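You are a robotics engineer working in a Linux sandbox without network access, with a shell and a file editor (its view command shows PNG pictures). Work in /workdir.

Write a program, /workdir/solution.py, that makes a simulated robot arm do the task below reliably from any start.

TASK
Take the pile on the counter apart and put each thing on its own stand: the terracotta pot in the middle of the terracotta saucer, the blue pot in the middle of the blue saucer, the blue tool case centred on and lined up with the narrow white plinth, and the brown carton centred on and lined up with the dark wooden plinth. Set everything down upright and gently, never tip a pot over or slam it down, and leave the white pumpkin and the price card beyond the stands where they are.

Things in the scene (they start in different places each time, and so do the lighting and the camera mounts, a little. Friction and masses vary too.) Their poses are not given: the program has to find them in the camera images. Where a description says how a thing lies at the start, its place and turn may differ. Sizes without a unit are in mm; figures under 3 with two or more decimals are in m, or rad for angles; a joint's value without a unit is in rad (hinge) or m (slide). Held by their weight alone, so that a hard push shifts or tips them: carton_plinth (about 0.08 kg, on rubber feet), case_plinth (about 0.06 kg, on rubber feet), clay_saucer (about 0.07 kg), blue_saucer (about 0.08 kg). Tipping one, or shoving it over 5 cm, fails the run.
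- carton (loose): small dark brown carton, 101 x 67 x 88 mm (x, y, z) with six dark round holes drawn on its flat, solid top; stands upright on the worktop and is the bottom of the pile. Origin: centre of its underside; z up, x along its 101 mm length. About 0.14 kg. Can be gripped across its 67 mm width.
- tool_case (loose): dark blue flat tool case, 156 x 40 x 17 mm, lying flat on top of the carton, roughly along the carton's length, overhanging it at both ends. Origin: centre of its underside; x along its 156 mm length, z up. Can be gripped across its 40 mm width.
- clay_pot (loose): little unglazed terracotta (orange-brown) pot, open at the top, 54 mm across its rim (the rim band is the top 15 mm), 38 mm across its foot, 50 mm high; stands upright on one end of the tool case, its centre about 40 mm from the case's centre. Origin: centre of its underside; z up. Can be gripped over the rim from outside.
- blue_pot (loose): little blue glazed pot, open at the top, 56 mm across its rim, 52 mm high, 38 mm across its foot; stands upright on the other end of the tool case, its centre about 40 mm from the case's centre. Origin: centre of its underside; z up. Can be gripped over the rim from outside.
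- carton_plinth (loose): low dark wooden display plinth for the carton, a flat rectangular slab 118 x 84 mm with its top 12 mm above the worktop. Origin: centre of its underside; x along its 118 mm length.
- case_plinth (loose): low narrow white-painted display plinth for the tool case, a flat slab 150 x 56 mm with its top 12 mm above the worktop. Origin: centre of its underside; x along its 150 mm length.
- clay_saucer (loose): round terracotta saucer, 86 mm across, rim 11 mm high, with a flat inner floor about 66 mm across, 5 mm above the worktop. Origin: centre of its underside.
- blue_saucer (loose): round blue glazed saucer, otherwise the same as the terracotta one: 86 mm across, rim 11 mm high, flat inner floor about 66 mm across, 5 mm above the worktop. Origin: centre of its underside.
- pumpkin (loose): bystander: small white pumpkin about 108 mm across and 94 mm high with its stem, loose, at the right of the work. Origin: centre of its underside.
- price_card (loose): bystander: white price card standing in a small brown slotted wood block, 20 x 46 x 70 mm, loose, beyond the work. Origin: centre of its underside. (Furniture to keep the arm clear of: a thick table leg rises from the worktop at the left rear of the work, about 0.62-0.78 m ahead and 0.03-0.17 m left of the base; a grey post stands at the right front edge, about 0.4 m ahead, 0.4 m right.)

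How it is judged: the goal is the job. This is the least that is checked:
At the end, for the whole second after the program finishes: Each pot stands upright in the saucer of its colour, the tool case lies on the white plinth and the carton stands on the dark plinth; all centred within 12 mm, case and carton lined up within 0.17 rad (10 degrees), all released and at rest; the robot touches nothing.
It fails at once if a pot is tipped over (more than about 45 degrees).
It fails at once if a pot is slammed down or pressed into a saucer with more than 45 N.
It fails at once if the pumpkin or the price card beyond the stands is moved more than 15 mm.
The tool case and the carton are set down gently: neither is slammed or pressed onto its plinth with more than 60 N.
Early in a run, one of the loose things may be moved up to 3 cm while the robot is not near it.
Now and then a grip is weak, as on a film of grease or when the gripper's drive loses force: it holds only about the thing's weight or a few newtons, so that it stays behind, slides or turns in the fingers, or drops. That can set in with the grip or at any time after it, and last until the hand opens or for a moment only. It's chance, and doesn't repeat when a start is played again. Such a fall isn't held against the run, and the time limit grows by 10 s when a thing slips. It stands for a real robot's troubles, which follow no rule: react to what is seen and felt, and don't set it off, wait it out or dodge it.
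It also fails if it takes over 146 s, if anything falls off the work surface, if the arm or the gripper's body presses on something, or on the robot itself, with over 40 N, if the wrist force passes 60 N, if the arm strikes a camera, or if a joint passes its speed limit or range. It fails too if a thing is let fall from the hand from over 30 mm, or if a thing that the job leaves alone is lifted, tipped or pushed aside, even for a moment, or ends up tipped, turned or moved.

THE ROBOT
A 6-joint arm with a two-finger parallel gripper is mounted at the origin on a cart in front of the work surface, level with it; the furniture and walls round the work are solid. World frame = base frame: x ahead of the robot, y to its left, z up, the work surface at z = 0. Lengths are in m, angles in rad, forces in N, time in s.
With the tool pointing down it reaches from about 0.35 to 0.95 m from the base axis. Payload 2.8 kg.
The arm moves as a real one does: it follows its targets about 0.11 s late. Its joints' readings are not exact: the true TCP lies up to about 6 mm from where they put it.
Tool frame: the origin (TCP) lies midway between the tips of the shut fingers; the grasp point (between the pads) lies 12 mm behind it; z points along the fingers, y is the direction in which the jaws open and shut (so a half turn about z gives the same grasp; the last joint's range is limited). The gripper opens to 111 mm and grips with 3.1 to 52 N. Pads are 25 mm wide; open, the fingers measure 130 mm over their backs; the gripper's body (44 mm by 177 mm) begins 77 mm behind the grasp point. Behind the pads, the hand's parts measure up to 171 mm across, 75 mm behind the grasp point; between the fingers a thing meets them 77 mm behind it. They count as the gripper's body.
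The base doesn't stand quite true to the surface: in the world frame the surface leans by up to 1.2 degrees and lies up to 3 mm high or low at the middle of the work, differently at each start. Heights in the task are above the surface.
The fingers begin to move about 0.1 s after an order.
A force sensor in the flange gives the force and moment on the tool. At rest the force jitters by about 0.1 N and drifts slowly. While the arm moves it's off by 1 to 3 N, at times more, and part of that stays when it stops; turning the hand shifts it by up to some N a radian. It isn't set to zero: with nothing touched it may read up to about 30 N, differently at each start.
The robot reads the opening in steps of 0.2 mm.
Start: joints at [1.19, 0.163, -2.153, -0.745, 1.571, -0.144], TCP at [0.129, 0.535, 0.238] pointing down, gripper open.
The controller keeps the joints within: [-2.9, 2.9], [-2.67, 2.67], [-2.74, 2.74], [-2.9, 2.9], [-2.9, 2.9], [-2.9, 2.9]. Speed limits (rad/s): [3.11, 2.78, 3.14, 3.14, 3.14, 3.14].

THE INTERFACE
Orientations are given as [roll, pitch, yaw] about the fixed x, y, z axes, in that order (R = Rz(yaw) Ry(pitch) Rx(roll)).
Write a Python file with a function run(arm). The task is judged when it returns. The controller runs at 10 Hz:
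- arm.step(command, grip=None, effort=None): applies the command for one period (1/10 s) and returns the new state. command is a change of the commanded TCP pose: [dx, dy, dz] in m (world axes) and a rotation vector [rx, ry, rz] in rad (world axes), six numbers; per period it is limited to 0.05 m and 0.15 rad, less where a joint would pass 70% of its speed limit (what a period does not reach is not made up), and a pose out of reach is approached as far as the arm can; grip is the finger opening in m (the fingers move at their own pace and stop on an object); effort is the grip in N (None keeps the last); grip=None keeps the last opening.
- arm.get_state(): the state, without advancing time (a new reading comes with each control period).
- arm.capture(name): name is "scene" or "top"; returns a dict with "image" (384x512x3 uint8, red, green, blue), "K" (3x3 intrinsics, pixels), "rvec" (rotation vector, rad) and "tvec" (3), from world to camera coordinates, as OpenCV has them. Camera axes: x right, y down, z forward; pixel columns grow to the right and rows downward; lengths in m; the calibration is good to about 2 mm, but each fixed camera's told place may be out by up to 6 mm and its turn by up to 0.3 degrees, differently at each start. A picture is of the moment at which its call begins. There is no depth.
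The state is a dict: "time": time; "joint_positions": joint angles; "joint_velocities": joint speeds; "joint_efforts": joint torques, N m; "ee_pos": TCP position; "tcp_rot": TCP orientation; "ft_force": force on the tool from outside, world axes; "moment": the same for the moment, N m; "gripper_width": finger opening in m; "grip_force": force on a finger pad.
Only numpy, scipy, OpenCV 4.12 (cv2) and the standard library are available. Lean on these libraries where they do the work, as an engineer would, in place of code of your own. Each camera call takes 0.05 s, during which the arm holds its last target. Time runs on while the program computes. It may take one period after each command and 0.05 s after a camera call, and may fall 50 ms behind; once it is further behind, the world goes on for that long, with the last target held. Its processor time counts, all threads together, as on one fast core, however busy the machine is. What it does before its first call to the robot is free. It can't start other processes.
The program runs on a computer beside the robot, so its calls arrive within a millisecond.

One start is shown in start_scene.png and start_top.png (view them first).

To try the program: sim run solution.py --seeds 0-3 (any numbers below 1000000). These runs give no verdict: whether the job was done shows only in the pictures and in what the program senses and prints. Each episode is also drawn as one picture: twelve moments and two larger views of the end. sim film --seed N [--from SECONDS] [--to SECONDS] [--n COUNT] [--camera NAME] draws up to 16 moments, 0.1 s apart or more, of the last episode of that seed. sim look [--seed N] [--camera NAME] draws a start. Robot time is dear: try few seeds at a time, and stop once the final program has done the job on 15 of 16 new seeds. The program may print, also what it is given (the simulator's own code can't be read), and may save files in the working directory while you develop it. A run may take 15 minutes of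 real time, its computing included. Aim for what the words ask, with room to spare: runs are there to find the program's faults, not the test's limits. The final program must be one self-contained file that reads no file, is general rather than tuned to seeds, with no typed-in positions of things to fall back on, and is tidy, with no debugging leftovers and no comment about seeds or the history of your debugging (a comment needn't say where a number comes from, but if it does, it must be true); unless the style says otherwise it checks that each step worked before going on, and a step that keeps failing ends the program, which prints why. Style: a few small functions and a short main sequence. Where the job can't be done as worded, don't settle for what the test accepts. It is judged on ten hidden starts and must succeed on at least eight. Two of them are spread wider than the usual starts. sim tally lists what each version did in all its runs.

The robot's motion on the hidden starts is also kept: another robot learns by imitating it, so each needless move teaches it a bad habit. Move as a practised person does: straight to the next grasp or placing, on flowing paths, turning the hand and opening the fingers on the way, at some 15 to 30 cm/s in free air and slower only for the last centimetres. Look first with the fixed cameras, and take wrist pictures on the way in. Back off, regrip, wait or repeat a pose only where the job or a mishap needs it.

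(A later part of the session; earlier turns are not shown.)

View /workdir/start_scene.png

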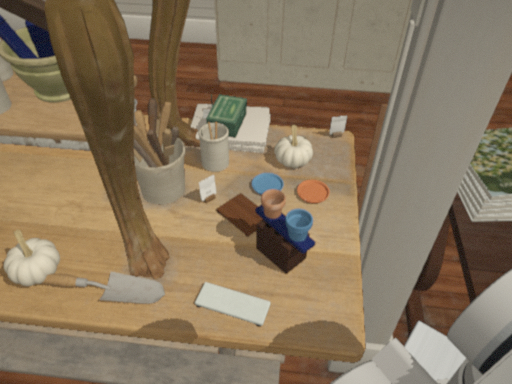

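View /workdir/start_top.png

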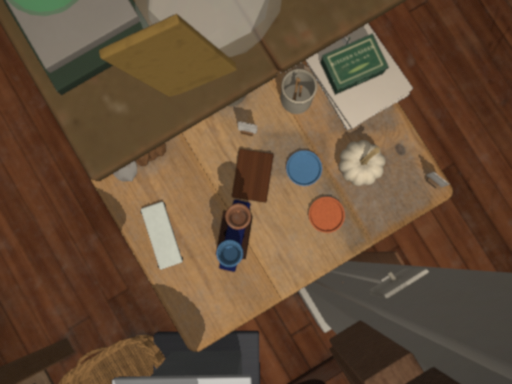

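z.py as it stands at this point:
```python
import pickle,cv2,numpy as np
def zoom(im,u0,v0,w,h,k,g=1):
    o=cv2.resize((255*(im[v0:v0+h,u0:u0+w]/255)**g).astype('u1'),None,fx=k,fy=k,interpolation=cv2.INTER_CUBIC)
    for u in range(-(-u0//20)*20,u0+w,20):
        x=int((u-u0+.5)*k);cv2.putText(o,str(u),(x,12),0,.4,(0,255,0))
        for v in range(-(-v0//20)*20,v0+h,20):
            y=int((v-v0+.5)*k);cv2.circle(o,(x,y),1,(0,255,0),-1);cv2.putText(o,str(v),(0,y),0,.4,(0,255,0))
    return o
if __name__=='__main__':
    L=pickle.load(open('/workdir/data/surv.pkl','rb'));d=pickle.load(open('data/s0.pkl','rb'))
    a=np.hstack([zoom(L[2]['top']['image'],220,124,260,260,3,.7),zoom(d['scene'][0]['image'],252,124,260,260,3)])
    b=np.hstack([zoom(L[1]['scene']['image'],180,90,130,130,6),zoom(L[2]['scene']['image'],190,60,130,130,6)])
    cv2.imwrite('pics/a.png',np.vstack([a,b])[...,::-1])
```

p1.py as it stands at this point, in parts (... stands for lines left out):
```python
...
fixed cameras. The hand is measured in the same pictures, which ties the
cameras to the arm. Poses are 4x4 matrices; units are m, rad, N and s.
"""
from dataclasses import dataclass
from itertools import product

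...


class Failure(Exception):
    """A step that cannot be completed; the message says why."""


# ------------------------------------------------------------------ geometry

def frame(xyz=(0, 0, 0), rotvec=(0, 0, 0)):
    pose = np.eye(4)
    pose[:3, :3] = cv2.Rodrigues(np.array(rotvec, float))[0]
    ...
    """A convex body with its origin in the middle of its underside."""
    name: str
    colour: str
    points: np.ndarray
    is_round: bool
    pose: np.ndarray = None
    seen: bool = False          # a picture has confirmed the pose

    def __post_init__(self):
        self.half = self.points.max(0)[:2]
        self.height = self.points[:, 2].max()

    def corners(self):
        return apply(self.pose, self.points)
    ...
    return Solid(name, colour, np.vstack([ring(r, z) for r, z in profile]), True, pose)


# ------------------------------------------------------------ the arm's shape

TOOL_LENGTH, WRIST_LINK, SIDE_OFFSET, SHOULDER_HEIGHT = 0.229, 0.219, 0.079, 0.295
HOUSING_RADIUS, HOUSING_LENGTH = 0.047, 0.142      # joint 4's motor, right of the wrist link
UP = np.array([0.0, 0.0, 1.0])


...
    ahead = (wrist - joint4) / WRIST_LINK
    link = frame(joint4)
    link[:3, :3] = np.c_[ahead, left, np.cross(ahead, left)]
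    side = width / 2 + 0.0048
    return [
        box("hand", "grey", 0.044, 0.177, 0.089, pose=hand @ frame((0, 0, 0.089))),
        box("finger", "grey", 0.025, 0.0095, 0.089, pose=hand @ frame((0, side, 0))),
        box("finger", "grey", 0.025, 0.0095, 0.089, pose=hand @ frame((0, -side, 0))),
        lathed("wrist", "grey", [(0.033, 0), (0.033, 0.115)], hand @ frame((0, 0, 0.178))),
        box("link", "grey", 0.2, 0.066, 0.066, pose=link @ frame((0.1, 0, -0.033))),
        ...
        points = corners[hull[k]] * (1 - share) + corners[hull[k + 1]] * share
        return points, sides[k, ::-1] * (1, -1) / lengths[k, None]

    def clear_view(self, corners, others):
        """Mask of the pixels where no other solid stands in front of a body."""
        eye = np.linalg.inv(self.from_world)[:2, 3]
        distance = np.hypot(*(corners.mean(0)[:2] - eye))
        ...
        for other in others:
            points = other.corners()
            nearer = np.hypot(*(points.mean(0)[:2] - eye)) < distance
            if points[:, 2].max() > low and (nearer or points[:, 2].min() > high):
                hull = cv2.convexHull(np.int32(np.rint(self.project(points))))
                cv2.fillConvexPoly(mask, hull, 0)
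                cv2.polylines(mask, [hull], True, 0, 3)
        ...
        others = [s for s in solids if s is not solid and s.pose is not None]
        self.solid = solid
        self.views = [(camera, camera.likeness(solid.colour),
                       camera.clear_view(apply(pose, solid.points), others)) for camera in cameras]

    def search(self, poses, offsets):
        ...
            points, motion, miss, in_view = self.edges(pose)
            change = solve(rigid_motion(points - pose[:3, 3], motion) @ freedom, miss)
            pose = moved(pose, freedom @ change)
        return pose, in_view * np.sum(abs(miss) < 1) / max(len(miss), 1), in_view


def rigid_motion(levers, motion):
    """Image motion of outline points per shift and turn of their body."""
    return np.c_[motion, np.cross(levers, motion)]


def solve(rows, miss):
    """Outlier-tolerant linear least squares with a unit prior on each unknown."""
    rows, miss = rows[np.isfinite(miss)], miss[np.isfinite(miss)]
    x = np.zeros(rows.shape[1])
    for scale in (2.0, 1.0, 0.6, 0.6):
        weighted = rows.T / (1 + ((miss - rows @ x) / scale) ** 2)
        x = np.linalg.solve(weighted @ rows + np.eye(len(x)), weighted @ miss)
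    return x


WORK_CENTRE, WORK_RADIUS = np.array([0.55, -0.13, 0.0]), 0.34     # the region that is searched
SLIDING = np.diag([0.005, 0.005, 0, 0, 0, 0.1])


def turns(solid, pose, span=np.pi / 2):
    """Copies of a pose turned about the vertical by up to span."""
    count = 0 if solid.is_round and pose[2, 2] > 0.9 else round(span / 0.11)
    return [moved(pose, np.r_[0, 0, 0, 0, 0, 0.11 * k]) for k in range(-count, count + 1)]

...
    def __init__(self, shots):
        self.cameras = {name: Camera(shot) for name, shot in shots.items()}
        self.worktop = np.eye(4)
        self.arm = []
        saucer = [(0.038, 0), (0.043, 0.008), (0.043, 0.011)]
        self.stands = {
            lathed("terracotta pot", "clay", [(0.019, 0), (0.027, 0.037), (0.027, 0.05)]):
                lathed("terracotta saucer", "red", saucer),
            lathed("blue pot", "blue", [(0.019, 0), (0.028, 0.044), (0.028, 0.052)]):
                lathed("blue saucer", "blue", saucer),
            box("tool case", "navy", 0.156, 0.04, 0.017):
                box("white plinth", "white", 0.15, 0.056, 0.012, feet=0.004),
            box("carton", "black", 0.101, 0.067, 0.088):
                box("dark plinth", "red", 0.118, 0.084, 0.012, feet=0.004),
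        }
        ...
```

```bash
cd /workdir; python3 - <<'E'
s=open('p1.py').read()
s='\n'.join(l for l in s.split('\n') if not l.endswith('#D'))
def rep(a,b):
    global s
    assert s.count(a)==1,a
    s=s.replace(a,b)
rep('from dataclasses import','from collections import Counter, deque\nfrom dataclasses import')
rep('''says why."""
''','''says why."""


class Mishap(Exception):
    """A slip or a miss, after which the step can be tried again."""
''')
rep('''    points: np.ndarray
    is_round: bool
''','''    points: np.ndarray          # corners of the visible shape
    half: tuple                 # half its length and width
    height: float
    is_round: bool
''')
rep('''    seen: bool = False          # a picture has confirmed the pose

    def __post_init__(self):
        self.half = self.points.max(0)[:2]
        self.height = self.points[:, 2].max()
''','''    seen: bool = True           # the pose agrees with the last good view of it
''')
a=s.index('def box(');b=s.index('# ------------------------------------------------------------ the arm')
s=s[:a]+'''def box(name, colour, length, width, height, pose=None, feet=0.0, inset=0.0):
    """A block; feet raise its visible underside, and rounded edges make it look smaller by inset."""
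    x, y = length / 2 - inset, width / 2 - inset
    corners = np.array(list(product((-x, x), (-y, y), (feet + inset, height - inset))))
    return Solid(name, colour, corners, (length / 2, width / 2), height, False, pose)


def lathed(name, colour, profile, pose=None):
    """A round solid, from (radius, height) pairs."""
    radius, height = np.max(profile, axis=0)
    return Solid(name, colour, np.vstack([ring(r, z) for r, z in profile]), (radius, radius), height, True, pose)


'''+s[b:]
rep('0.156, 0.04, 0.017)','0.156, 0.04, 0.017, inset=0.0018)')
rep('0.101, 0.067, 0.088)','0.101, 0.067, 0.088, inset=0.0005)')
rep('side = width / 2 + 0.0048','side = width / 2 + 0.003')
s=s.replace('0.025, 0.0095, 0.089','0.025, 0.006, 0.089')
rep('''        """Mask of the pixels where no other solid stands in front of a body."""''','''        """Mask of the pixels where a body is neither behind another solid nor against one of its colour."""''')
rep('def clear_view(self, corners, others)','def clear_view(self, corners, colour, others)')
rep('apply(pose, solid.points), others))','apply(pose, solid.points), solid.colour, others))')
rep('''            if points[:, 2].max() > low and (nearer or points[:, 2].min() > high):
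''','''            in_front = points[:, 2].max() > low and (nearer or points[:, 2].min() > high)
            if in_front or other.colour == colour:
''')
rep('''        self.arm = []
''','''        self.arm = []
        self.offset, self.offset_variance = np.zeros(3), np.eye(3) * 0.006 ** 2   # hand as seen less as reported
        self.held, self.grip = None, None       # the thing in the hand, and the TCP's pose in its frame
''')
s=s.rstrip()+'''

    def update(self, name, shot, reported_tcp, width):
        """Take in a new picture: the hand first, then what it holds, then the rest."""
        self.cameras[name].load(shot)
        self.arm = arm_solids(frame(self.offset) @ reported_tcp, width)
        self.track_hand(name)
        tcp = frame(self.offset) @ reported_tcp
        self.arm = arm_solids(tcp, width)
        if self.held:
            self.track_held(name, tcp)
        for solid in self.things:
            if solid not in (self.held, self.pumpkin):
                self.track(solid, name)

    def track_hand(self, name):
        """Kalman update of the offset between the cameras and the arm's own readings."""
        hand = self.arm[0]
        sighting = self.sighting(hand, hand.pose, [name])
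        pose, matched, in_view = sighting.fit(sighting.search([hand.pose], grid(0.018))[1], SHIFTING)
        self.offset_variance += np.eye(3) * 0.0008 ** 2
        if matched > max(0.2, 0.5 * in_view):
            _, motion, miss, _ = sighting.edges(pose)
            weight = 0.1 * motion[abs(miss) < 1].T @ motion[abs(miss) < 1]
            self.offset_variance = np.linalg.inv(np.linalg.inv(self.offset_variance) + weight)
            self.offset = self.offset + self.offset_variance @ weight @ (pose - hand.pose)[:3, 3]

    def track_held(self, name, tcp):
        """Notice if the held thing has slid or turned between the pads."""
        pose = tcp @ np.linalg.inv(self.grip)
        sighting = self.sighting(self.held, pose, [name])
        pads = tcp @ frame((0, 0, -PAD_DEPTH))
        swings = [pads @ pitched(a) @ np.linalg.inv(pads) @ pose for a in np.arange(-6, 7) * 0.1]
        freedom = np.kron(np.eye(2), tcp[:3, :3]) * (0.005, 0, 0.005, 0, 0.05, 0)
        self.held.pose, self.held.seen = sighting.follow(pose, swings, grid(0.03, tcp[:3, (0, 2)].T), freedom)
        self.grip = np.linalg.inv(self.held.pose) @ tcp

    def track(self, solid, name):
        """Notice if a resting thing has been moved."""
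        freedom = SLIDING * SHIFTING.any(0) if solid.is_round else SLIDING
        sighting = self.sighting(solid, solid.pose, [name])
        solid.pose, solid.seen = sighting.follow(solid.pose, turns(solid, solid.pose, 0.33), grid(0.039), freedom)

    def find_again(self, solid):
        """Search the whole work for a lost thing; a pot may be lying on its side."""
        others = [s for s in self.stands if s is not solid and not s.is_round]
        shelves = [(np.linalg.inv(self.worktop) @ s.pose)[2, 3] + s.height for s in others]
        guesses = [g for height in (0, 0.011) for g in self.blobs(solid, height, 4)]
        guesses += [self.level(s.pose, height) for s, height in zip(others, shelves)]
        if solid.is_round and solid in self.stands:
            guesses += [g @ POT_ON_ITS_SIDE for g in guesses]
        matches = [self.sighting(solid, g).search(turns(solid, g, np.pi if solid.is_round else np.pi / 2),
                                                  grid(0.055, step=0.005)) for g in guesses]
        best = sorted(matches, key=lambda match: -match[0])[:5]
        fits = [self.sighting(solid, pose).fit(pose, SETTLING) for _, pose in best]
        pose, matched, in_view = max(fits, key=lambda fit: 2 * fit[1] - fit[2])
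        solid.seen = matched > max(0.3, 0.6 * in_view)
        if solid.seen:
            solid.pose = pose

    def seat(self, thing):
        """The pose in which a thing rests on the middle of its stand."""
        stand = self.stands[thing]
        return stand.pose @ frame((0, 0, SAUCER_FLOOR if stand.is_round else stand.height))

    def is_seated(self, thing):
        error = np.linalg.inv(self.seat(thing)) @ thing.pose
        lined_up = thing.is_round or abs(error[1, 0]) < 0.09
        return np.hypot(*error[:2, 3]) < 0.007 and abs(error[2, 3]) < 0.02 and error[2, 2] > 0.97 and lined_up


# ------------------------------------------------------------------ planning

# Fixed furniture that the arm keeps clear of.
FURNITURE = [
    lathed("table leg's foot", None, [(0.05, 0), (0.05, 0.07)], frame((0.705, 0.065, 0))),
    lathed("table leg", None, [(0.047, 0), (0.047, 0.3)], frame((0.735, 0.06, 0))),
    lathed("table leg's knee", None, [(0.06, 0), (0.06, 0.4)], frame((0.71, 0.07, 0.33))),
    lathed("crock", None, [(0.08, 0), (0.08, 0.26)], frame((0.835, -0.11, 0))),
    lathed("cup", None, [(0.05, 0), (0.05, 0.16)], frame((0.8, -0.27, 0))),
    box("books", None, 0.2, 0.2, 0.08, frame((0.85, -0.44, 0)) @ yawed(0.5)),
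    box("post", None, 0.17, 0.26, 1.5, frame((0.335, -0.475, -0.1)) @ yawed(0.5)),
]
WORKTOP = box("worktop", None, 3, 3, 0.1, frame((0, 0, -0.1)))
BYSTANDER_HEIGHT = 0.075        # anything carried passes above the price card, wherever that stands
TILTS = np.radians([0, 10, -10, 20, -20, 30, -30, 45, -45, 60, -60])
FINGER_PLAY = 0.026             # how much wider than a thing the fingers open


def crowding(centres, radii, obstacles, margin):
    """Per pose, a cost that grows as its spheres come within margin of the obstacles."""
    cost = np.zeros(len(centres))
    for obstacle in obstacles:
        gaps = np.array(obstacle.gaps(centres))
        distance = np.hypot(*np.maximum(gaps, 0)) + np.minimum(gaps.max(0), 0) - radii
        cost += (np.maximum(margin - distance.min(1), 0) / 0.01) ** 2
    return cost


def awkwardness(tcps, opening, neighbours):
    """Per TCP pose, a cost for nearness to obstacles and to the ends of the arm's ranges."""
    wrist, joint4, left = wrist_geometry(tcps)
    link = (wrist - joint4) / WRIST_LINK
    fingers = np.array(list(product((-0.007, 0.007), np.array((-1, 1)) * (opening / 2 + 0.004), (-0.006, -0.04))))
    body = np.array([*product([0], np.linspace(-0.07, 0.07, 5), (-0.112, -0.157)), (0, 0, -0.21), (0, 0, -0.265)])
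    rim = ring(HOUSING_RADIUS, 0, 12) @ np.stack([link, tcps[:, :3, 2], left], 1)
    housing = [rim + (joint4 - k * HOUSING_LENGTH * left)[:, None] for k in (0, 0.4, 0.7, 1)]
    parts = np.concatenate([apply(tcps, body), ((wrist + joint4) / 2)[:, None], *housing], 1)
    radii = np.where(np.arange(parts.shape[1]) <= len(body), 0.03, 0)
    reach = np.linalg.norm(joint4 - SIDE_OFFSET * left - SHOULDER_HEIGHT * UP, axis=1)
    last_joint = np.arccos(np.clip((link * tcps[:, :3, 0]).sum(1), -1, 1))
    return (crowding(parts, radii, [*FURNITURE, WORKTOP], 0.022) + crowding(parts, radii, neighbours, 0.012)
            + crowding(apply(tcps, fingers), 0.006, FURNITURE + neighbours, 0.02)
            + ((reach - np.clip(reach, 0.19, 0.73)) / 0.008) ** 2 + 100 * (last_joint > 2.7))


def neighbours(scene, thing, height):
    """The other things that reach above a height."""
    stem = lathed("pumpkin's stem", None, [(0.035, 0), (0.035, 0.094)], scene.pumpkin.pose)
    return [s for s in (*scene.things, stem) if s is not thing and s.top() > height + 0.01]


def angle_between(a, b):
    return np.arccos(np.clip(((a[..., :3, :3] * b[..., :3, :3]).sum((-1, -2)) - 1) / 2, -1, 1))


def grip_on(thing, tilt):
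    """TCP pose in the thing's frame: jaws across its width, the hand tilted about the jaws' axis."""
    tips = max(0.004, 0.5 * thing.height - 0.005)
    pads = tips + PAD_DEPTH * (np.cos(tilt) + abs(np.sin(tilt)))
    return frame((0, 0, pads)) @ pitched(tilt) @ frame(rotvec=(np.pi, 0, 0)) @ frame((0, 0, PAD_DEPTH))


def plan_transfer(scene, thing, tcp):
    """Choose the grip, and the thing's turn on its stand, for good clearance and little turning."""
    spins = np.array([yawed(a) for a in np.linspace(0, 2 * np.pi, 24 if thing.is_round else 2, endpoint=False)])
    opening = 2 * thing.half[1] + FINGER_PLAY

    def options(pose, grip):
        tcps = pose @ spins @ grip
        lean = np.arccos(np.clip(-tcps[:, 2, 2], -1, 1))
        jaws_not_level = abs(tcps[:, 2, 1]) > abs(tcps[:, 2, 1]).min() + 0.1
        cost = awkwardness(tcps, opening, neighbours(scene, thing, pose[2, 3]))
        return tcps, cost + lean + lean ** 2 + 100 * jaws_not_level

    plans = []
    for tilt in TILTS:
        grip = grip_on(thing, tilt)
        (picks, pick_cost), (places, place_cost) = options(thing.pose, grip), options(scene.seat(thing), grip)
        pick_cost += 0.1 * angle_between(picks, tcp) + 0.5 * (1 - picks[:, 0, 0])
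        cost = pick_cost[:, None] + place_cost + 0.4 * angle_between(picks[:, None], places)
        i, j = np.unravel_index(cost.argmin(), cost.shape)
        plans.append((cost[i, j], spins[i] @ grip, spins[j] @ spins[i].T))
    cost, grip, turn = min(plans, key=lambda plan: plan[0])
    if cost > 25:
        raise Failure(f"there is no clear way to move the {thing.name}")
    return grip, turn


def passing_height(scene, start, goal):
    """TCP height at which the fingers and their load clear everything between two poses."""
    load = scene.held
    line = np.linspace(start[:3, 3], goal[:3, 3], 20)
    below = start[2, 3] - apply(start @ np.linalg.inv(scene.grip), load.points)[:, 2].min() if load else 0
    tops = [s.top() for s in scene.things if s is not load and s.gaps(line)[0].min() < 0.09]
    return max(max([BYSTANDER_HEIGHT, *tops]) + 0.025 + below, start[2, 3], goal[2, 3])


class Path:
    """Up, across and down with rounded corners; the crossing bows sideways where it must."""

    def __init__(self, scene, start, goal):
        self.start, self.change = start, difference(goal, start)
        self.height = passing_height(scene, start, goal)
        span = max(np.hypot(*self.change[:2]), 0.25 * np.linalg.norm(self.change[3:]), 1e-4)
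        rise, fall = self.corner(start[2, 3], span, 0.5), self.corner(goal[2, 3], span, 0.6)
        profile = np.vstack([rise, (fall * (-1, 1) + (span, 0))[::-1]])
        self.marks = np.append(0, np.cumsum(np.hypot(*np.diff(profile, axis=0).T)))
        self.shares, self.heights, self.length = profile[:, 0] / span, profile[:, 1], self.marks[-1]
        bows = np.outer(np.linspace(-0.3, 0.3, 13), np.cross(UP, self.change[:3]))
        trials = np.array([self.pose(share, self.height, bow) for bow in bows for share in np.linspace(0.1, 0.9, 9)])
        cost = awkwardness(trials, 0.09, []).reshape(len(bows), -1).max(1) + 10 * np.linalg.norm(bows, axis=1)
        self.bow = bows[cost.argmin()]

    def corner(self, z, span, rounded):
        """(across, height) points from z straight up and round into the crossing."""
        t = np.linspace(0, 1, 12)
        bend = np.c_[min(span / 2, 0.07) * t ** 2, self.height - rounded * (self.height - z) * (1 - t) ** 2]
        return np.vstack([(0, z), bend])

    def pose(self, share, z, bow):
        pose = frame(4 * share * (1 - share) * bow) @ moved(self.start, share * self.change)
        pose[2, 3] = z
        return pose

    def at(self, distance):
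        return self.pose(np.interp(distance, self.marks, self.shares),
                         np.interp(distance, self.marks, self.heights), self.bow)


# -------------------------------------------------------------------- motion

PERIOD = 0.1
SPEED, ACCELERATION, CREEP = 0.28, 0.55, 0.02
GRIP_EFFORT = 15.0
TOUCH_FORCE, BUMP_FORCE = 2.5, 10.0


class Robot:
    """The arm, commanded in the frame in which the cameras see the scene."""

    def __init__(self, arm, scene):
        self.arm, self.scene = arm, scene
        self.state = arm.get_state()
        self.target = self.reported()
        self.home = self.pose()
        self.forces = deque([self.state["ft_force"]], maxlen=5)

    def reported(self):
        return frame(self.state["ee_pos"], Rotation.from_euler("xyz", self.state["tcp_rot"]).as_rotvec())

    def pose(self):
        return frame(self.scene.offset) @ self.reported()

    def commanded(self):
        return frame(self.scene.offset) @ self.target

    def push(self):
        """Recent change of the force on the tool; the sensor has no true zero."""
        return self.forces[-1] - self.forces[0]

    def step(self, change=np.zeros(6), opening=None):
        self.state = self.arm.step(change, opening, GRIP_EFFORT)
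        self.target = moved(self.target, change)
        self.forces.append(self.state["ft_force"])
        held = self.scene.held
        if held and self.state["gripper_width"] < 2 * held.half[1] - 0.012:
            raise Mishap(f"the {held.name} slipped out of the fingers")

    def look(self, *names):
        for name in names:
            self.scene.update(name, self.arm.capture(name), self.reported(), self.state["gripper_width"])

    def stop(self):
        """Hold the pose that the arm has reached, giving up the part of the command it lags by."""
        self.step(difference(self.reported(), self.target))

    def travel(self, goal, opening=None, end_speed=0.0):
        """Move to goal(), looking on the way in and steering to where the goal then lies."""
        offset, planned = self.scene.offset, goal()
        path = Path(self.scene, self.commanded(), planned)
        looks = [(path.length - 0.21, "top"), (path.length - 0.12, "scene")]
        distance, speed, steer = 0.0, 0.0, np.zeros(6)
        while True:
            left = path.length - distance
            wanted = difference(frame(offset - self.scene.offset) @ goal(), planned) - steer
            steps = max(np.linalg.norm(wanted[:3]) / 0.008, np.linalg.norm(wanted[3:]) / 0.06)
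            if left < 1e-6 and steps < 1e-3:
                return
            steer = steer + wanted / max(steps, 1)
            braking = np.sqrt(end_speed ** 2 + 1.5 * ACCELERATION * left + 0.0016) - 0.04
            waiting = max(left - 0.05, 0) / (steps * PERIOD) if steps > 1 else SPEED
            speed = min(speed + ACCELERATION * PERIOD, SPEED, max(braking, CREEP), waiting)
            distance = min(distance + speed * PERIOD, path.length)
            self.step(difference(frame(-offset) @ moved(path.at(distance), steer), self.target),
                      opening if distance > min(0.06, path.length / 3) else None)
            if np.linalg.norm(self.push()) > BUMP_FORCE:
                self.stop()
                raise Mishap("the hand met something on its way")
            if looks and distance > looks[0][0]:
                self.look(looks.pop(0)[1])

    def lower_until_touch(self, depth):
        """Creep down until the load is carried from below; False if it is not within depth."""
        for _ in range(round(depth / (CREEP * PERIOD))):
            self.step(np.r_[-CREEP * PERIOD * UP, 0, 0, 0])
            if self.push()[2] > TOUCH_FORCE:
                self.stop()
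                return True
        return False

    def set_fingers(self, opening):
        """Move the fingers until they are there or have stopped on something."""
        self.step(opening=opening)
        for count in range(15):
            before = self.state["gripper_width"]
            self.step()
            width = self.state["gripper_width"]
            if abs(width - opening) < 0.008 or (count and abs(width - before) < 0.0005):
                return


# ------------------------------------------------------------------- the job

def pick(robot, scene, thing, grip):
    robot.travel(lambda: thing.pose @ grip, 2 * thing.half[1] + FINGER_PLAY)
    robot.set_fingers(0.0)
    if abs(robot.state["gripper_width"] - 2 * thing.half[1]) > 0.008:
        raise Mishap(f"the fingers did not close properly on the {thing.name}")
    if robot.state["grip_force"] < GRIP_EFFORT / 2:
        raise Mishap(f"the grip on the {thing.name} is weak")
    in_hand = np.linalg.inv(grip)       # the jaws centre the thing across, but not along, the pads
    in_hand[(0, 2), 3] = (np.linalg.inv(robot.pose()) @ thing.pose)[(0, 2), 3]
    scene.held, scene.grip = thing, np.linalg.inv(in_hand)


def place(robot, scene, thing, turn):
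    robot.travel(lambda: frame(0.004 * UP) @ scene.seat(thing) @ turn @ scene.grip, end_speed=CREEP)
    if not robot.lower_until_touch(0.024):
        raise Mishap(f"the {thing.name} was not felt to touch its stand")
    release(robot, scene, thing)


def release(robot, scene, thing):
    if scene.held:
        thing.pose, scene.held = robot.pose() @ np.linalg.inv(scene.grip), None
        thing.pose = scene.level(thing.pose, (np.linalg.inv(scene.worktop) @ scene.seat(thing))[2, 3])
    thing.seen = False
    robot.set_fingers(2 * thing.half[1] + FINGER_PLAY)


def withdraw(robot, scene):
    """Raise the hand clear of the things and look at them."""
    raised = robot.commanded()
    raised[2, 3] = max(passing_height(scene, raised, raised), 0.15)
    robot.travel(lambda: raised)
    robot.step()
    robot.look("scene", "top")


def confirm(robot, scene, solids):
    """Make sure of where the solids are, moving the arm out of the view only if it must."""
    for make_room in (lambda: withdraw(robot, scene), lambda: stand_aside(robot)):
        if not all(s.seen for s in solids):
            make_room()
        for solid in solids:
            if not solid.seen:
                scene.find_again(solid)
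    for solid in solids:
        if not solid.seen:
            raise Failure(f"cannot find the {solid.name} in a pose in which it can be handled")


def stand_aside(robot):
    robot.travel(lambda: yawed(-0.45) @ robot.home)
    robot.step()
    robot.look("scene", "top")


def transfer(robot, scene, thing):
    """One try at moving a thing to its stand."""
    confirm(robot, scene, [thing, scene.stands[thing]])
    if scene.is_seated(thing):
        return
    grip, turn = plan_transfer(scene, thing, robot.pose())
    try:
        pick(robot, scene, thing, grip)
        place(robot, scene, thing, turn)
    except Mishap as mishap:
        print(f"{robot.state['time']:.1f} s: {mishap}")
        release(robot, scene, thing)
        confirm(robot, scene, [thing])


def next_thing(robot, scene):
    """The topmost thing not yet on its stand, or None once all are seen to be there."""
    if all(map(scene.is_seated, scene.stands)):
        confirm(robot, scene, list(scene.stands))
    return next((thing for thing in scene.stands if not scene.is_seated(thing)), None)


def run(arm):
    scene = Scene({name: arm.capture(name) for name in ("scene", "top")})
    robot, tries = Robot(arm, scene), Counter()
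    try:
        scene.survey_stands()
        scene.survey_pile()
        while thing := next_thing(robot, scene):
            tries[thing] += 1
            if tries[thing] > 5:
                raise Failure(f"the {thing.name} is not on its stand after five tries")
            transfer(robot, scene, thing)
        print("Done: each thing is on its stand.")
    except Failure as failure:
        print(f"Stopped: {failure}.")
'''
rep('''SLIDING = np.diag([0.005, 0.005, 0, 0, 0, 0.1])
''','''SLIDING = np.diag([0.005, 0.005, 0, 0, 0, 0.1])
SHIFTING = np.diag([0.005, 0.005, 0.005, 0, 0, 0])
SETTLING = np.diag([0.005, 0.005, 0.002, 0.01, 0.02, 0.1])
POT_ON_ITS_SIDE = frame((0, 0, 0.0185)) @ pitched(1.36)
SAUCER_FLOOR = 0.005
''')
rep('''UP = np.array''','''PAD_DEPTH = 0.012                                  # from the TCP back to the grasp point
UP = np.array''')
rep('''max(len(miss), 1), in_view

''','''max(len(miss), 1), in_view

    def follow(self, pose, poses, offsets, freedom):
        """(pose, seen): the old pose, unless a nearby one matches the picture clearly better."""
        _, _, miss, in_view = self.edges(pose)
        if in_view < 0.25:
            return pose, self.solid.seen
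        agreement = np.mean(abs(miss) < 1)
        if agreement < 0.9:
            score, found = self.search(poses, offsets)
            found, matched, visible = self.fit(found, freedom)
            gain = score - self.search([pose], grid(0))[0]
            if gain > 0.05 and matched > max(0.28, max(0.65, agreement + 0.1) * visible):
                return found, True
        if np.mean(abs(miss) < 1.5) > 0.55:
            return pose, True
        return pose, self.solid.seen and (in_view < 0.6 or agreement > 0.25)

''')
open('solution.py','w').write(s)
E
cat > hook.py <<'E'

# ---- development recorder
import pickle as _pk, time as _tm
np.set_printoptions(precision=1,suppress=True,linewidth=220)
_run=run; _LOG=[]; _TXT=[]; _T=[0]
def _say(*a): _TXT.append('%.2f '%_T[0]+' '.join(map(str,a)))
class _Arm:
    def __init__(s,a): s.a=a
    def get_state(s): r=s.a.get_state(); _LOG.append(('state',r)); return r
    def step(s,c,g=None,e=None): r=s.a.step(c,g,e); _T[0]=r['time']; _LOG.append(('step',r,np.array(c),g)); return r
    def capture(s,n): r=s.a.capture(n); _LOG.append(('cap',r,n)); return r
_up=Scene.update; _SC=[]
def _update(self,name,shot,tcp,w):
    _SC[:]=[self]; old={s:(s.pose,s.seen) for s in self.things}; g=self.grip; t=_tm.process_time(); _up(self,name,shot,tcp,w); t=_tm.process_time()-t
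    o=[]
    for s in self.things:
        d=difference(np.linalg.inv(self.grip),np.linalg.inv(g)) if s is self.held else difference(s.pose,old[s][0])
        if abs(d).max()>1e-5: o.append('%s %s %s %s'%('SLID' if s is self.held else 'MOVED',s.name,d[:3]*1e3,np.degrees(d[3:])))
        if s.seen!=old[s][1]: o.append(('seen ' if s.seen else 'LOST ')+s.name)
    _say('look',name,'%dms'%(t*1e3),'off',self.offset*1e3,*o)
Scene.update=_update
_pt=plan_transfer
def plan_transfer(scene,thing,tcp):
    g,t=_pt(scene,thing,tcp); f=lambda T:'%s %s c=%.1f'%(T[:3,3]*1e3,Rotation.from_matrix(T[:3,:3]@np.diag([1,-1,-1])).as_euler('xyz',True),awkwardness(T[None],.08,[])[0])
    _say('PLAN',thing.name,f(thing.pose@g),'->',f(scene.seat(thing)@t@g)); return g,t
_fa=Scene.find_again
def _find(self,s):
    _fa(self,s); _say('FIND',s.name,s.seen,s.pose[:3,3]*1e3,'tilt %.0f'%np.degrees(np.arccos(min(1,s.pose[2,2]))))
Scene.find_again=_find
def run(arm):
    a=_Arm(arm)
    try: _run(a)
    finally:
        f='data/run_%d.pkl'%_tm.time_ns(); _pk.dump((_LOG,_TXT),open(f,'wb')); print(f)
E
cat > go.sh <<'E'
cat solution.py hook.py > dev.py; sim run dev.py --seeds $1 > out.txt; python3 - "$2" <<'P'
import re,os,pickle,sys
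t=open('out.txt').read()
for b in re.split(r'(?m)^(?=seed \d+:)',t):
    print(b.rstrip());m=re.search(r'seed (\d+):.*?(data/run_\d+.pkl)',b,re.S)
    if m:
        os.rename(m[2],f'data/r{m[1]}.pkl')
        for l in pickle.load(open(f'data/r{m[1]}.pkl','rb'))[1]:
            if re.search(sys.argv[1],l):print('     |',l)
P
E
cat > tr.py <<'E'
import pickle,sys,numpy as np
np.set_printoptions(precision=1,suppress=True,linewidth=200)
L=pickle.load(open(f'data/r{sys.argv[1]}.pkl','rb'))[0];a,b=map(float,sys.argv[2:4]);t=0
for l in L:
    if l[0]=='state':c=l[1]['ee_pos'].copy()
    if l[0]=='step':
        s=l[1];t=s['time'];c+=l[2][:3]
        if a<=t<=b:print('%.2f'%t,s['ee_pos']*1e3,'lag',(c-s['ee_pos'])*1e3,'F',s['ft_force'],'w %.1f g %.1f'%(s['gripper_width']*1e3,s['grip_force']))
    elif l[0]=='cap' and a<=t<=b:print('   cap',l[2])
E
bash go.sh 1 .; python3 tr.py 1 0 14
```

```text

seed 1: stopped at 21.20 s: the program stopped with an error, or used up its computing time (21.2 s, 0.9 s of it while the program computed)
  peaks (forces smoothed over 0.04 s; joint_speed as a share of its limit): {'wrist_N': 29.42, 'joint_speed': 0.44}
  printed:
    Traceback (most recent call last):
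      File "/workdir/dev.py", line 786, in transfer
        pick(robot, scene, thing, grip)
        ~~~~^^^^^^^^^^^^^^^^^^^^^^^^^^^
      File "/workdir/dev.py", line 725, in pick
        robot.travel(lambda: thing.pose @ grip, 2 * thing.half[1] + FINGER_PLAY)
        ~~~~~~~~~~~~^^^^^^^^^^^^^^^^^^^^^^^^^^^^^^^^^^^^^^^^^^^^^^^^^^^^^^^^^^^^
      File "/workdir/dev.py", line 698, in travel
        raise Mishap("the hand met something on its way")
    program.Mishap: the hand met something on its way
    
    During handling of the above exception, another exception occurred:
    
    Traceback (most recent call last):
      File "/workdir/dev.py", line 846, in run
        try: _run(a)
             ~~~~^^^
      File "/workdir/dev.py", line 811, in run
        transfer(robot, scene, thing)
        ~~~~~~~~^^^^^^^^^^^^^^^^^^^^^
      File "/workdir/dev.py", line 791, in transfer
        confirm(robot, scene, [thing])
        ~~~~~~~^^^^^^^^^^^^^^^^^^^^^^^
      File "/workdir/dev.py", line 764, in confirm
        make_room()
        ~~~~~~~~~^^
      File "/workdir/dev.py", line 762, in <lambda>
        for make_room in (lambda: withdraw(robot, scene), lambda: stand_aside(robot)):
                                  ~~~~~~~~^^^^^^^^^^^^^^
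      File "/workdir/dev.py", line 755, in withdraw
        robot.travel(lambda: raised)
        ~~~~~~~~~~~~^^^^^^^^^^^^^^^^
      File "/workdir/dev.py", line 698, in travel
        raise Mishap("the hand met something on its way")
    program.Mishap: the hand met something on its way
    7.8 s: the hand met something on its way
    13.9 s: the hand met something on its way
    17.9 s: the hand met something on its way
    20.8 s: the hand met something on its way
    data/run_1799216282648543025.pkl
seed 1 drawn, picture: /workdir/pics/film_18_1.png
1 run
     | 0.00 PLAN terracotta pot [585.1 -41.5 124.7] [0.7 0.5 4.1] c=0.0 -> [413.1 -94.7  25.2] [0.7 0.5 0.7] c=0.0
     | 2.84 look top 27ms off [ 0.8  2.2 -0.2]
     | 3.29 look scene 25ms off [0.4 1.  1.9]
     | 5.54 look top 43ms off [0.6 1.1 1.9] MOVED dark plinth [ -8.7 -18.8   0. ] [ 0.  -0.   0.1]
     | 5.89 look scene 27ms off [-0.1  0.9  1.3]
     | 7.64 PLAN blue pot [505.2 -41.4 126.1] [0.7 0.5 3. ] c=0.0 -> [ 560.6 -159.9   24.2] [0.7 0.5 0.8] c=0.0
     | 8.14 look top 27ms off [-0.8  1.6  1.8] seen blue pot
     | 8.49 look scene 19ms off [-0.6  1.5  2. ] seen terracotta pot
     | 9.44 look scene 23ms off [-0.7  1.2  2.4]
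     | 9.44 look top 29ms off [-0.3  1.2  2.1]
     | 9.44 PLAN blue pot [505.2 -41.4 126.1] [0.7 0.5 3. ] c=0.0 -> [ 560.6 -159.9   24.2] [0.7 0.5 0.8] c=0.0
     | 9.64 look top 27ms off [-0.3  1.3  2.1]
     | 9.89 look scene 23ms off [-0.5  1.1  2.3]
     | 11.74 look top 18ms off [0.4 1.3 2.2] MOVED terracotta pot [-1.5  2.3  0. ] [0. 0. 0.]
     | 12.09 look scene 47ms off [0.2 1.1 2.2]
     | 13.74 PLAN tool case [543.9 -39.7  92. ] [0.7 0.5 0.1] c=0.0 -> [ 609.4 -269.1   12.4] [0.8 0.4 6.9] c=0.0
     | 14.34 look top 29ms off [0.1 1.8 2.3] seen tool case
     | 14.49 look scene 31ms off [-0.3  1.6  2. ]
     | 15.54 look scene 47ms off [-0.3  1.5  2.2] seen blue pot
     | 15.54 look top 27ms off [0.2 1.7 2.2]
     | 15.54 PLAN tool case [543.9 -39.7  92. ] [0.7 0.5 0.1] c=0.0 -> [ 609.4 -269.1   12.4] [0.8 0.4 6.9] c=0.0
     | 15.74 look top 30ms off [0.3 1.9 2.3]
     | 16.09 look scene 47ms off [-0.1  1.5  2.2]
     | 18.34 look top 40ms off [0.4 1.7 2.1] MOVED tool case [7.4 9.  0. ] [-0.   0.  -0.1] seen tool case
     | 18.49 look scene 43ms off [-0.   1.3  2. ] MOVED tool case [ 22.4 -55.3   0. ] [ 0.  -0.   0.4] MOVED carton [ 0.2 12.6  0. ] [-0.   0.  -0.5]
     | 19.14 look scene 32ms off [-0.3  1.1  2. ]
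     | 19.14 look top 39ms off [0.6 1.4 1.9] LOST tool case
     | 19.14 FIND tool case True [541.4 -41.8  86. ] tilt 1
     | 19.14 PLAN tool case [541.5 -41.8  90. ] [0.9 1.1 0.1] c=0.0 -> [ 609.4 -269.1   12.4] [0.8 0.4 6.9] c=0.0
     | 19.90 look top 15ms off [0.7 1.6 1.9]
     | 20.05 look scene 19ms off [0.2 1.2 1.7]
   cap scene
   cap top
0.54 [128.9 534.2 237.8] lag [ 3.4 -4.3  0. ] F [  2.2 -13.   -6.3] w 110.9 g 0.0
0.64 [131.4 532.5 238.9] lag [  7.7 -11.2  -1.1] F [  1.5 -12.4  -6.4] w 110.9 g 0.0
0.74 [138.1 522.9 238. ] lag [ 11.3 -14.5  -0.2] F [  1.4 -11.9  -7.5] w 110.9 g 0.0
0.84 [148.9 509.4 238.3] lag [ 14.1 -18.3  -0.5] F [  1.  -12.8  -5.7] w 110.9 g 0.0
0.94 [162.9 492.2 238.8] lag [ 17.2 -22.6  -0.9] F [  0.7 -12.1  -6.3] w 110.9 g 0.0
1.04 [179.5 471.6 239. ] lag [ 18.  -23.9  -1.2] F [  0.6 -13.8  -4.2] w 103.3 g 0.0
1.14 [197.1 449.8 239.5] lag [ 17.8 -24.1  -1.7] F [ -0.6 -13.4  -7.8] w 91.5 g 0.0
1.24 [214.6 427.8 239.8] lag [ 17.7 -24.   -1.9] F [  0.5 -13.8  -6.5] w 81.9 g 0.0
1.34 [232.1 406.  240.1] lag [ 17.6 -24.2  -2.2] F [  1.7 -13.7  -5. ] w 80.2 g 0.0
1.44 [249.8 384.4 240.5] lag [ 17.3 -24.5  -2.7] F [  3.3 -12.8  -7.5] w 80.0 g 0.0
1.54 [267.6 362.8 241.1] lag [ 16.8 -24.9  -3.3] F [ -0.  -13.6  -5.7] w 80.0 g 0.0
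1.64 [285.6 341.3 241.8] lag [ 16.3 -25.3  -4. ] F [ -1.6 -11.4  -7.1] w 80.0 g 0.0
1.74 [303.5 319.6 242.5] lag [ 15.7 -25.6  -4.7] F [ -1.7 -13.5  -7.3] w 80.0 g 0.0
1.84 [320.9 297.4 242.5] lag [ 15.7 -25.3  -4.6] F [ -0.3 -13.3  -3.3] w 80.0 g 0.0
1.94 [338.4 275.3 242.5] lag [ 15.6 -25.2  -4.7] F [  1.5 -12.1  -7. ] w 80.0 g 0.0
2.04 [355.2 252.9 242.4] lag [ 16.1 -24.7  -4.6] F [ -1.8 -13.6  -5.7] w 80.0 g 0.0
2.14 [370.5 230.  242.1] lag [ 18.3 -23.8  -4.3] F [ -1.1 -11.5  -6.6] w 80.0 g 0.0
2.24 [386.5 207.6 241.8] lag [ 19.7 -23.3  -3.9] F [  0.7 -12.8  -7.1] w 80.0 g 0.0
2.34 [403.6 185.7 241.7] lag [ 19.9 -23.3  -3.8] F [ -1.9 -12.9  -5.5] w 80.0 g 0.0
2.44 [420.7 163.8 241.3] lag [ 20.3 -23.4  -3.4] F [ -2.9 -14.9  -6. ] w 80.0 g 0.0
2.54 [437.8 141.9 241.2] lag [ 20.5 -23.4  -3.3] F [ -2.6 -13.1  -5.9] w 80.0 g 0.0
2.64 [455.1 120.  241.3] lag [ 20.6 -23.5  -3.4] F [ -1.5 -13.5  -5.3] w 80.0 g 0.0
2.74 [472.7  98.2 241.7] lag [ 20.4 -23.6  -3.8] F [ -3.5 -14.7  -3.6] w 80.0 g 0.0
2.84 [490.6  76.3 242.3] lag [ 19.9 -23.6  -4.5] F [ -2.2 -14.3  -6.1] w 80.0 g 0.0
   cap top
2.99 [510.7  50.  241. ] lag [ 16.3 -21.5  -2.9] F [ -4.8 -13.2  -7.1] w 80.0 g 0.0
3.09 [525.3  30.9 242.4] lag [ 19.2 -24.4  -4.6] F [ -4.1 -13.2  -8.1] w 80.0 g 0.0
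3.19 [542.7   8.8 242.8] lag [ 18.8 -23.8 -10. ] F [ -2.6 -13.8  -7.4] w 80.0 g 0.0
3.29 [558.  -12.4 236.5] lag [ 17.6 -20.4 -19.4] F [ -3.  -12.3  -7. ] w 80.0 g 0.0
   cap scene
3.44 [572.6 -33.  215.7] lag [ 10.1  -7.  -22.3] F [ -3.5 -14.3  -4.1] w 80.0 g 0.0
3.54 [580.9 -39.5 200.9] lag [  3.7  -2.8 -27.7] F [ -5.8 -13.9  -6.9] w 80.0 g 0.0
3.64 [586.2 -42.9 182.2] lag [ -1.5   0.3 -25.8] F [ -2.5 -14.   -7.9] w 80.0 g 0.0
3.74 [586.1 -43.4 163.4] lag [ -1.4   0.9 -20.1] F [ -2.8 -13.2  -6.4] w 80.0 g 0.0
3.84 [586.1 -43.4 149.7] lag [ -1.4   0.8 -16. ] F [ -4.1 -13.   -6.5] w 80.0 g 0.0
3.94 [586.3 -43.4 139.9] lag [ -1.6   0.9 -12.5] F [ -4.7 -13.8  -7.8] w 80.0 g 0.0
4.04 [586.  -43.1 132.3] lag [-1.3  0.6 -8.3] F [ -4.  -12.6  -6.2] w 80.0 g 0.0
4.14 [585.4 -43.  127.1] lag [-0.8  0.5 -4.3] F [ -3.6 -13.   -5.8] w 80.0 g 0.0
4.24 [585.1 -42.9 124.8] lag [-0.5  0.4 -2. ] F [ -3.9 -13.4  -6.2] w 80.0 g 0.0
4.34 [585.2 -42.9 124.5] lag [-0.5  0.4 -1.7] F [ -4.  -13.6  -5.9] w 72.3 g 0.0
4.44 [585.3 -42.8 124.6] lag [-0.6  0.2 -1.8] F [ -4.1 -13.4  -5.9] w 60.8 g 0.0
4.54 [585.2 -42.8 124.5] lag [-0.6  0.2 -1.7] F [ -4.3 -13.7  -6. ] w 51.4 g 15.0
4.64 [585.3 -42.8 124.5] lag [-0.7  0.2 -1.7] F [ -4.9 -13.4  -1.1] w 51.4 g 15.0
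4.74 [585.4 -42.8 124.4] lag [-0.8  0.3  3.9] F [ -5.2 -13.1   1.1] w 51.4 g 15.0
4.84 [583.8 -42.5 124.6] lag [ 0.9 -0.1 14.7] F [ -2.8 -13.4  -6.6] w 51.4 g 15.0
4.94 [579.4 -41.5 130.3] lag [ 5.3 -1.  25.5] F [ -4.1 -13.6  -8.2] w 51.4 g 15.0
5.04 [579.4 -41.5 146.9] lag [ 2.3 -1.9 30.4] F [ -4.6 -13.2  -7.6] w 51.4 g 15.0
5.14 [576.6 -41.9 168.1] lag [-13.9  -7.4  27.1] F [ -2.6 -13.2  -7.8] w 51.4 g 15.0
5.24 [565.  -47.4 189.9] lag [-28.3 -10.   11.7] F [ -1.9 -11.6  -7.5] w 51.4 g 15.0
5.34 [541.  -55.1 200.4] lag [-31.  -10.6   2.2] F [ -4.3 -14.5  -6. ] w 51.4 g 15.0
5.44 [512.3 -62.9 201. ] lag [-29.1 -11.1   1.6] F [ -3.1 -13.1  -7.8] w 51.4 g 15.0
5.54 [485.1 -71.1 199.8] lag [-28.1 -11.   -1.2] F [ -2.3 -13.5  -5.6] w 51.4 g 15.0
   cap top
5.69 [456.1 -81.1 197.3] lag [-21.2  -7.9 -14.3] F [ -3.6 -13.4  -6.3] w 51.4 g 15.0
5.79 [440.  -86.9 186.3] lag [-18.4  -6.3 -27.4] F [ -4.6 -12.5  -7.1] w 51.4 g 15.0
5.89 [427.6 -91.9 167.5] lag [-12.3  -3.2 -35.8] F [ -5.2 -13.2  -7.1] w 51.4 g 15.0
   cap scene
6.04 [416.2 -93.4 130.8] lag [ -2.   -2.1 -23.8] F [ -4.8 -13.9  -7.1] w 51.4 g 15.0
6.14 [417.4 -94.8 113.5] lag [ -3.5  -0.8 -28.2] F [ -3.5 -12.4  -5.6] w 51.4 g 15.0
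6.24 [416.2 -94.5  90.6] lag [ -2.3  -1.1 -23.2] F [ -4.6 -12.   -6. ] w 51.4 g 15.0
6.34 [414.5 -93.8  69.7] lag [ -0.6  -1.8 -16.5] F [ -5.5 -13.2  -8.4] w 51.4 g 15.0
6.44 [413.8 -93.4  54.2] lag [  0.1  -2.1 -11.7] F [ -3.4 -12.9  -7.2] w 51.4 g 15.0
6.54 [412.8 -93.   42.9] lag [ 1.1 -2.6 -7.7] F [ -4.3 -12.5  -7.2] w 51.4 g 15.0
6.64 [411.7 -92.5  35.2] lag [ 2.2 -3.1 -4.2] F [ -4.4 -13.5  -7. ] w 51.4 g 15.0
6.74 [411.2 -92.3  31. ] lag [ 2.7 -3.3 -1.4] F [ -4.2 -13.9  -6.6] w 51.4 g 15.0
6.84 [411.5 -92.8  29.7] lag [ 2.4 -2.8 -2.1] F [ -4.5 -12.7  -7.7] w 51.4 g 15.0
6.94 [413.4 -94.1  29.2] lag [ 0.5 -1.4 -3.7] F [ -4.2 -12.8  -6.6] w 51.4 g 15.0
7.04 [414.1 -94.7  27.3] lag [-0.2 -0.9 -3.8] F [ -3.9 -13.   -7. ] w 51.4 g 15.0
7.14 [415.5 -95.3  26.4] lag [-1.6 -0.3 -4.9] F [-9.2 -9.8 19.6] w 51.4 g 15.8
7.24 [415.8 -95.4  25.3] lag [-0.3  0.1  1.1] F [-9.1 -7.9 21.6] w 51.4 g 15.0
7.34 [415.9 -95.4  25.4] lag [-0.4  0.1  1. ] F [-8.7 -8.1 17. ] w 51.4 g 15.0
7.44 [415.7 -95.4  25.3] lag [-0.2  0.1  1.1] F [ -4.9 -13.2  -6.1] w 58.8 g 0.0
7.54 [415.9 -95.5  25.6] lag [-0.4  0.2  0.9] F [ -4.9 -13.3  -6.1] w 70.6 g 0.0
7.64 [416.5 -95.8  26.7] lag [-1.1  0.5 -0.2] F [ -4.5 -13.4  -6.1] w 78.6 g 0.0
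7.74 [416.4 -95.7  27.3] lag [-0.9  0.5  4.6] F [ -4.3 -13.5  -5.8] w 79.8 g 0.0
7.84 [417.6 -96.3  31.1] lag [-1.2  0.5 -3.8] F [ -4.5 -12.4  -4.7] w 80.0 g 0.0
7.94 [417.8 -96.3  31.2] lag [-1.4  0.6 -3.9] F [ -3.9 -13.4  -5.9] w 80.0 g 0.0
8.04 [417.6 -96.3  30. ] lag [-1.2  0.5 -2.7] F [ -4.6 -13.3  -6.2] w 81.7 g 0.0
8.14 [417.2 -96.1  29.2] lag [-0.8  0.4  3.7] F [ -4.3 -13.1  -6.5] w 81.9 g 0.0
   cap top
8.29 [416.1 -95.6  32.1] lag [ 1.  -0.8 11.3] F [ -5.  -12.9  -6.2] w 81.9 g 0.0
8.39 [415.4 -95.3  40. ] lag [ 1.7 -1.1 19.9] F [ -4.2 -13.5  -6.8] w 81.9 g 0.0
8.49 [415.7 -95.4  55.5] lag [ 1.4 -1.  26.4] F [ -3.5 -12.7  -8.2] w 81.9 g 0.0
   cap scene
8.64 [417.9 -96.4  85.5] lag [-0.9  0.1 21. ] F [ -4.2 -13.4  -5.7] w 81.9 g 0.0
8.74 [412.3 -93.9  99.8] lag [ 4.7 -2.4 27.8] F [ -4.5 -13.8  -8.4] w 81.9 g 0.0
8.84 [413.4 -94.4 122.3] lag [ 3.6 -1.9 22.5] F [ -3.5 -14.7  -5.7] w 81.9 g 0.0
8.94 [414.7 -95.  142.6] lag [ 2.3 -1.4 15.9] F [ -5.3 -13.   -7. ] w 81.9 g 0.0
9.04 [414.7 -95.  156.8] lag [ 2.2 -1.3 11.7] F [ -3.7 -13.7  -6.7] w 81.9 g 0.0
9.14 [414.5 -94.9 166.6] lag [ 2.5 -1.4  8.7] F [ -4.3 -12.8  -5.6] w 81.9 g 0.0
9.24 [414.3 -94.8 173.2] lag [ 2.7 -1.5  5.8] F [ -3.9 -12.9  -5.9] w 81.9 g 0.0
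9.34 [414.8 -95.  177.3] lag [ 2.2 -1.3  3.2] F [ -4.6 -13.5  -6.2] w 81.9 g 0.0
9.44 [415.7 -95.4 179.4] lag [ 1.3 -0.9  1.1] F [ -4.5 -13.2  -6.1] w 81.9 g 0.0
   cap scene
   cap top
9.64 [417.  -96.  180.4] lag [4.7 2.5 0.1] F [ -4.8 -13.3  -6.9] w 81.9 g 0.0
   cap top
9.79 [423.2 -95.  184. ] lag [ 7.9  7.1 -3.5] F [ -5.2 -14.5  -5.2] w 81.9 g 0.0
9.89 [432.1 -89.5 184.2] lag [13.2 10.2 -3.7] F [ -4.8 -14.2  -5.8] w 81.9 g 0.0
   cap scene
10.04 [447.8 -77.9 181. ] lag [16.4 10.3 -0.8] F [ -3.9 -14.1  -6. ] w 81.9 g 0.0
10.14 [464.  -68.3 181.3] lag [20.1 12.7 -4.1] F [ -3.4 -14.8  -4.8] w 81.9 g 0.0
10.24 [482.9 -56.8 178.6] lag [ 15.8  10.1 -10.7] F [ -3.4 -13.6  -3.4] w 81.9 g 0.0
10.34 [495.3 -46.9 167.7] lag [  9.6   4.  -13.5] F [ -2.3 -14.3  -5.3] w 81.9 g 0.0
10.44 [502.2 -41.9 153.7] lag [  3.5  -0.5 -11.8] F [ -3.8 -13.4  -4.4] w 81.9 g 0.0
10.54 [505.9 -41.2 141.8] lag [-0.2 -1.2 -8.8] F [ -4.4 -13.9  -7.3] w 81.9 g 0.0
10.64 [508.4 -41.8 133.9] lag [-2.7 -0.7 -6.5] F [ -3.7 -14.   -6.5] w 81.9 g 0.0
10.74 [507.8 -41.6 128.2] lag [-2.1 -0.8 -3.5] F [ -3.7 -13.3  -6.3] w 81.9 g 0.0
10.84 [507.  -41.4 125.5] lag [-1.3 -1.1 -1.7] F [ -4.1 -13.   -5.8] w 81.9 g 0.0
10.94 [506.8 -41.4 125.1] lag [-1.1 -1.1 -1.3] F [ -3.7 -13.1  -5.6] w 81.9 g 0.0
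11.04 [506.6 -41.3 125.2] lag [-0.9 -1.1 -1.3] F [ -3.9 -13.5  -5.9] w 74.5 g 0.0
11.14 [506.4 -41.2 125.1] lag [-0.7 -1.2 -1.2] F [ -3.6 -13.2  -6.1] w 62.7 g 0.0
11.24 [506.3 -41.2 125.1] lag [-0.6 -1.2 -1.2] F [ -3.6 -13.2  -6.2] w 54.5 g 16.1
11.34 [506.3 -41.2 125. ] lag [-0.6 -1.2 -1.2] F [ -3.6 -13.5  -6. ] w 54.5 g 16.1
11.44 [506.3 -41.2 125. ] lag [-0.6 -1.2  4.3] F [ -3.3 -13.7  -5.7] w 54.5 g 16.1
11.54 [503.7 -40.6 125.2] lag [ 2.7 -3.2 14.7] F [ -4.4 -13.9  -7.3] w 54.5 g 16.1
11.64 [502.3 -41.6 132.1] lag [ 10.5 -15.8  13.9] F [ -5.1 -13.2  -7.5] w 54.5 g 16.1
11.74 [510.1 -52.9 142.7] lag [ 12.  -24.3   5.8] F [ -3.9 -13.3  -5.8] w 54.5 g 16.1
   cap top
11.89 [522.6 -76.9 150.3] lag [ 10.3 -25.4  -1.1] F [ -5.3 -10.9  -5.4] w 54.5 g 16.1
11.99 [532.7 -98.1 151.7] lag [ 12.  -29.   -6.8] F [ -3.1 -14.4  -6.9] w 54.5 g 16.1
12.09 [ 544.3 -122.5  147.7] lag [ 10.1 -25.2 -18.5] F [ -2.2 -13.1  -7.4] w 54.5 g 16.1
   cap scene
12.24 [ 551.9 -145.5  125.5] lag [  7.6 -12.2 -19.3] F [ -4.6 -12.9  -6. ] w 54.5 g 16.1
12.34 [ 557.3 -153.9  109.5] lag [  3.7  -6.8 -24.9] F [ -2.6 -14.6  -6.4] w 54.5 g 16.1
12.44 [ 558.5 -157.6   87. ] lag [  2.6  -3.4 -20.6] F [ -3.4 -14.3  -6.8] w 54.5 g 16.1
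12.54 [ 558.1 -158.1   66.4] lag [  3.   -2.9 -14.6] F [ -4.8 -13.3  -6.4] w 54.5 g 16.1
12.64 [ 557.8 -158.    51. ] lag [  3.3  -3.  -10.1] F [ -3.9 -13.3  -6.5] w 54.5 g 16.1
12.74 [ 557.4 -157.9   39.8] lag [ 3.7 -3.1 -6.4] F [ -5.1 -14.1  -6.2] w 54.5 g 16.1
12.84 [ 559.1 -158.8   33.2] lag [ 2.  -2.3 -4.3] F [ -3.7 -13.   -6.7] w 54.5 g 16.1
12.94 [ 560.1 -159.3   29.4] lag [ 1.  -1.7 -2.2] F [ -3.7 -12.9  -6.6] w 54.5 g 16.1
13.04 [ 560.9 -159.7   27.8] lag [ 0.2 -1.4 -2.6] F [ -4.4 -13.2  -6.3] w 54.5 g 16.1
13.14 [ 561.6 -160.2   26.9] lag [-0.5 -0.8 -3.7] F [ -4.2 -12.6  -6.1] w 54.5 g 16.1
13.24 [ 561.6 -160.9   25. ] lag [-0.5 -0.2 -3.8] F [ -6.1 -10.3   5.4] w 54.5 g 15.6
13.34 [ 563.2 -161.7   24.9] lag [-1.6  0.8  0.1] F [ -7.5 -11.2  11.8] w 54.5 g 15.4
13.44 [ 563.2 -161.6   24.9] lag [-1.5  0.8  0.1] F [ -7.8 -11.5  11. ] w 54.5 g 15.4
13.54 [ 563.  -161.6   24.7] lag [-1.4  0.7  0.3] F [ -3.9 -13.3  -5.3] w 62.1 g 0.0
13.64 [ 563.  -161.6   24.7] lag [-1.4  0.8  0.3] F [ -4.1 -13.3  -5.9] w 73.9 g 0.0
13.74 [ 563.  -161.6   24.7] lag [-1.4  0.8  0.3] F [ -3.8 -13.4  -5.4] w 80.9 g 0.0
13.84 [ 562.4 -161.3   24.9] lag [-0.8  0.5  5.5] F [ -4.  -13.2  -7.3] w 81.9 g 0.0
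13.94 [ 563.5 -161.8   29.3] lag [-1.1  0.5 -4.4] F [ -4.  -13.1  -5.5] w 81.9 g 0.0
```

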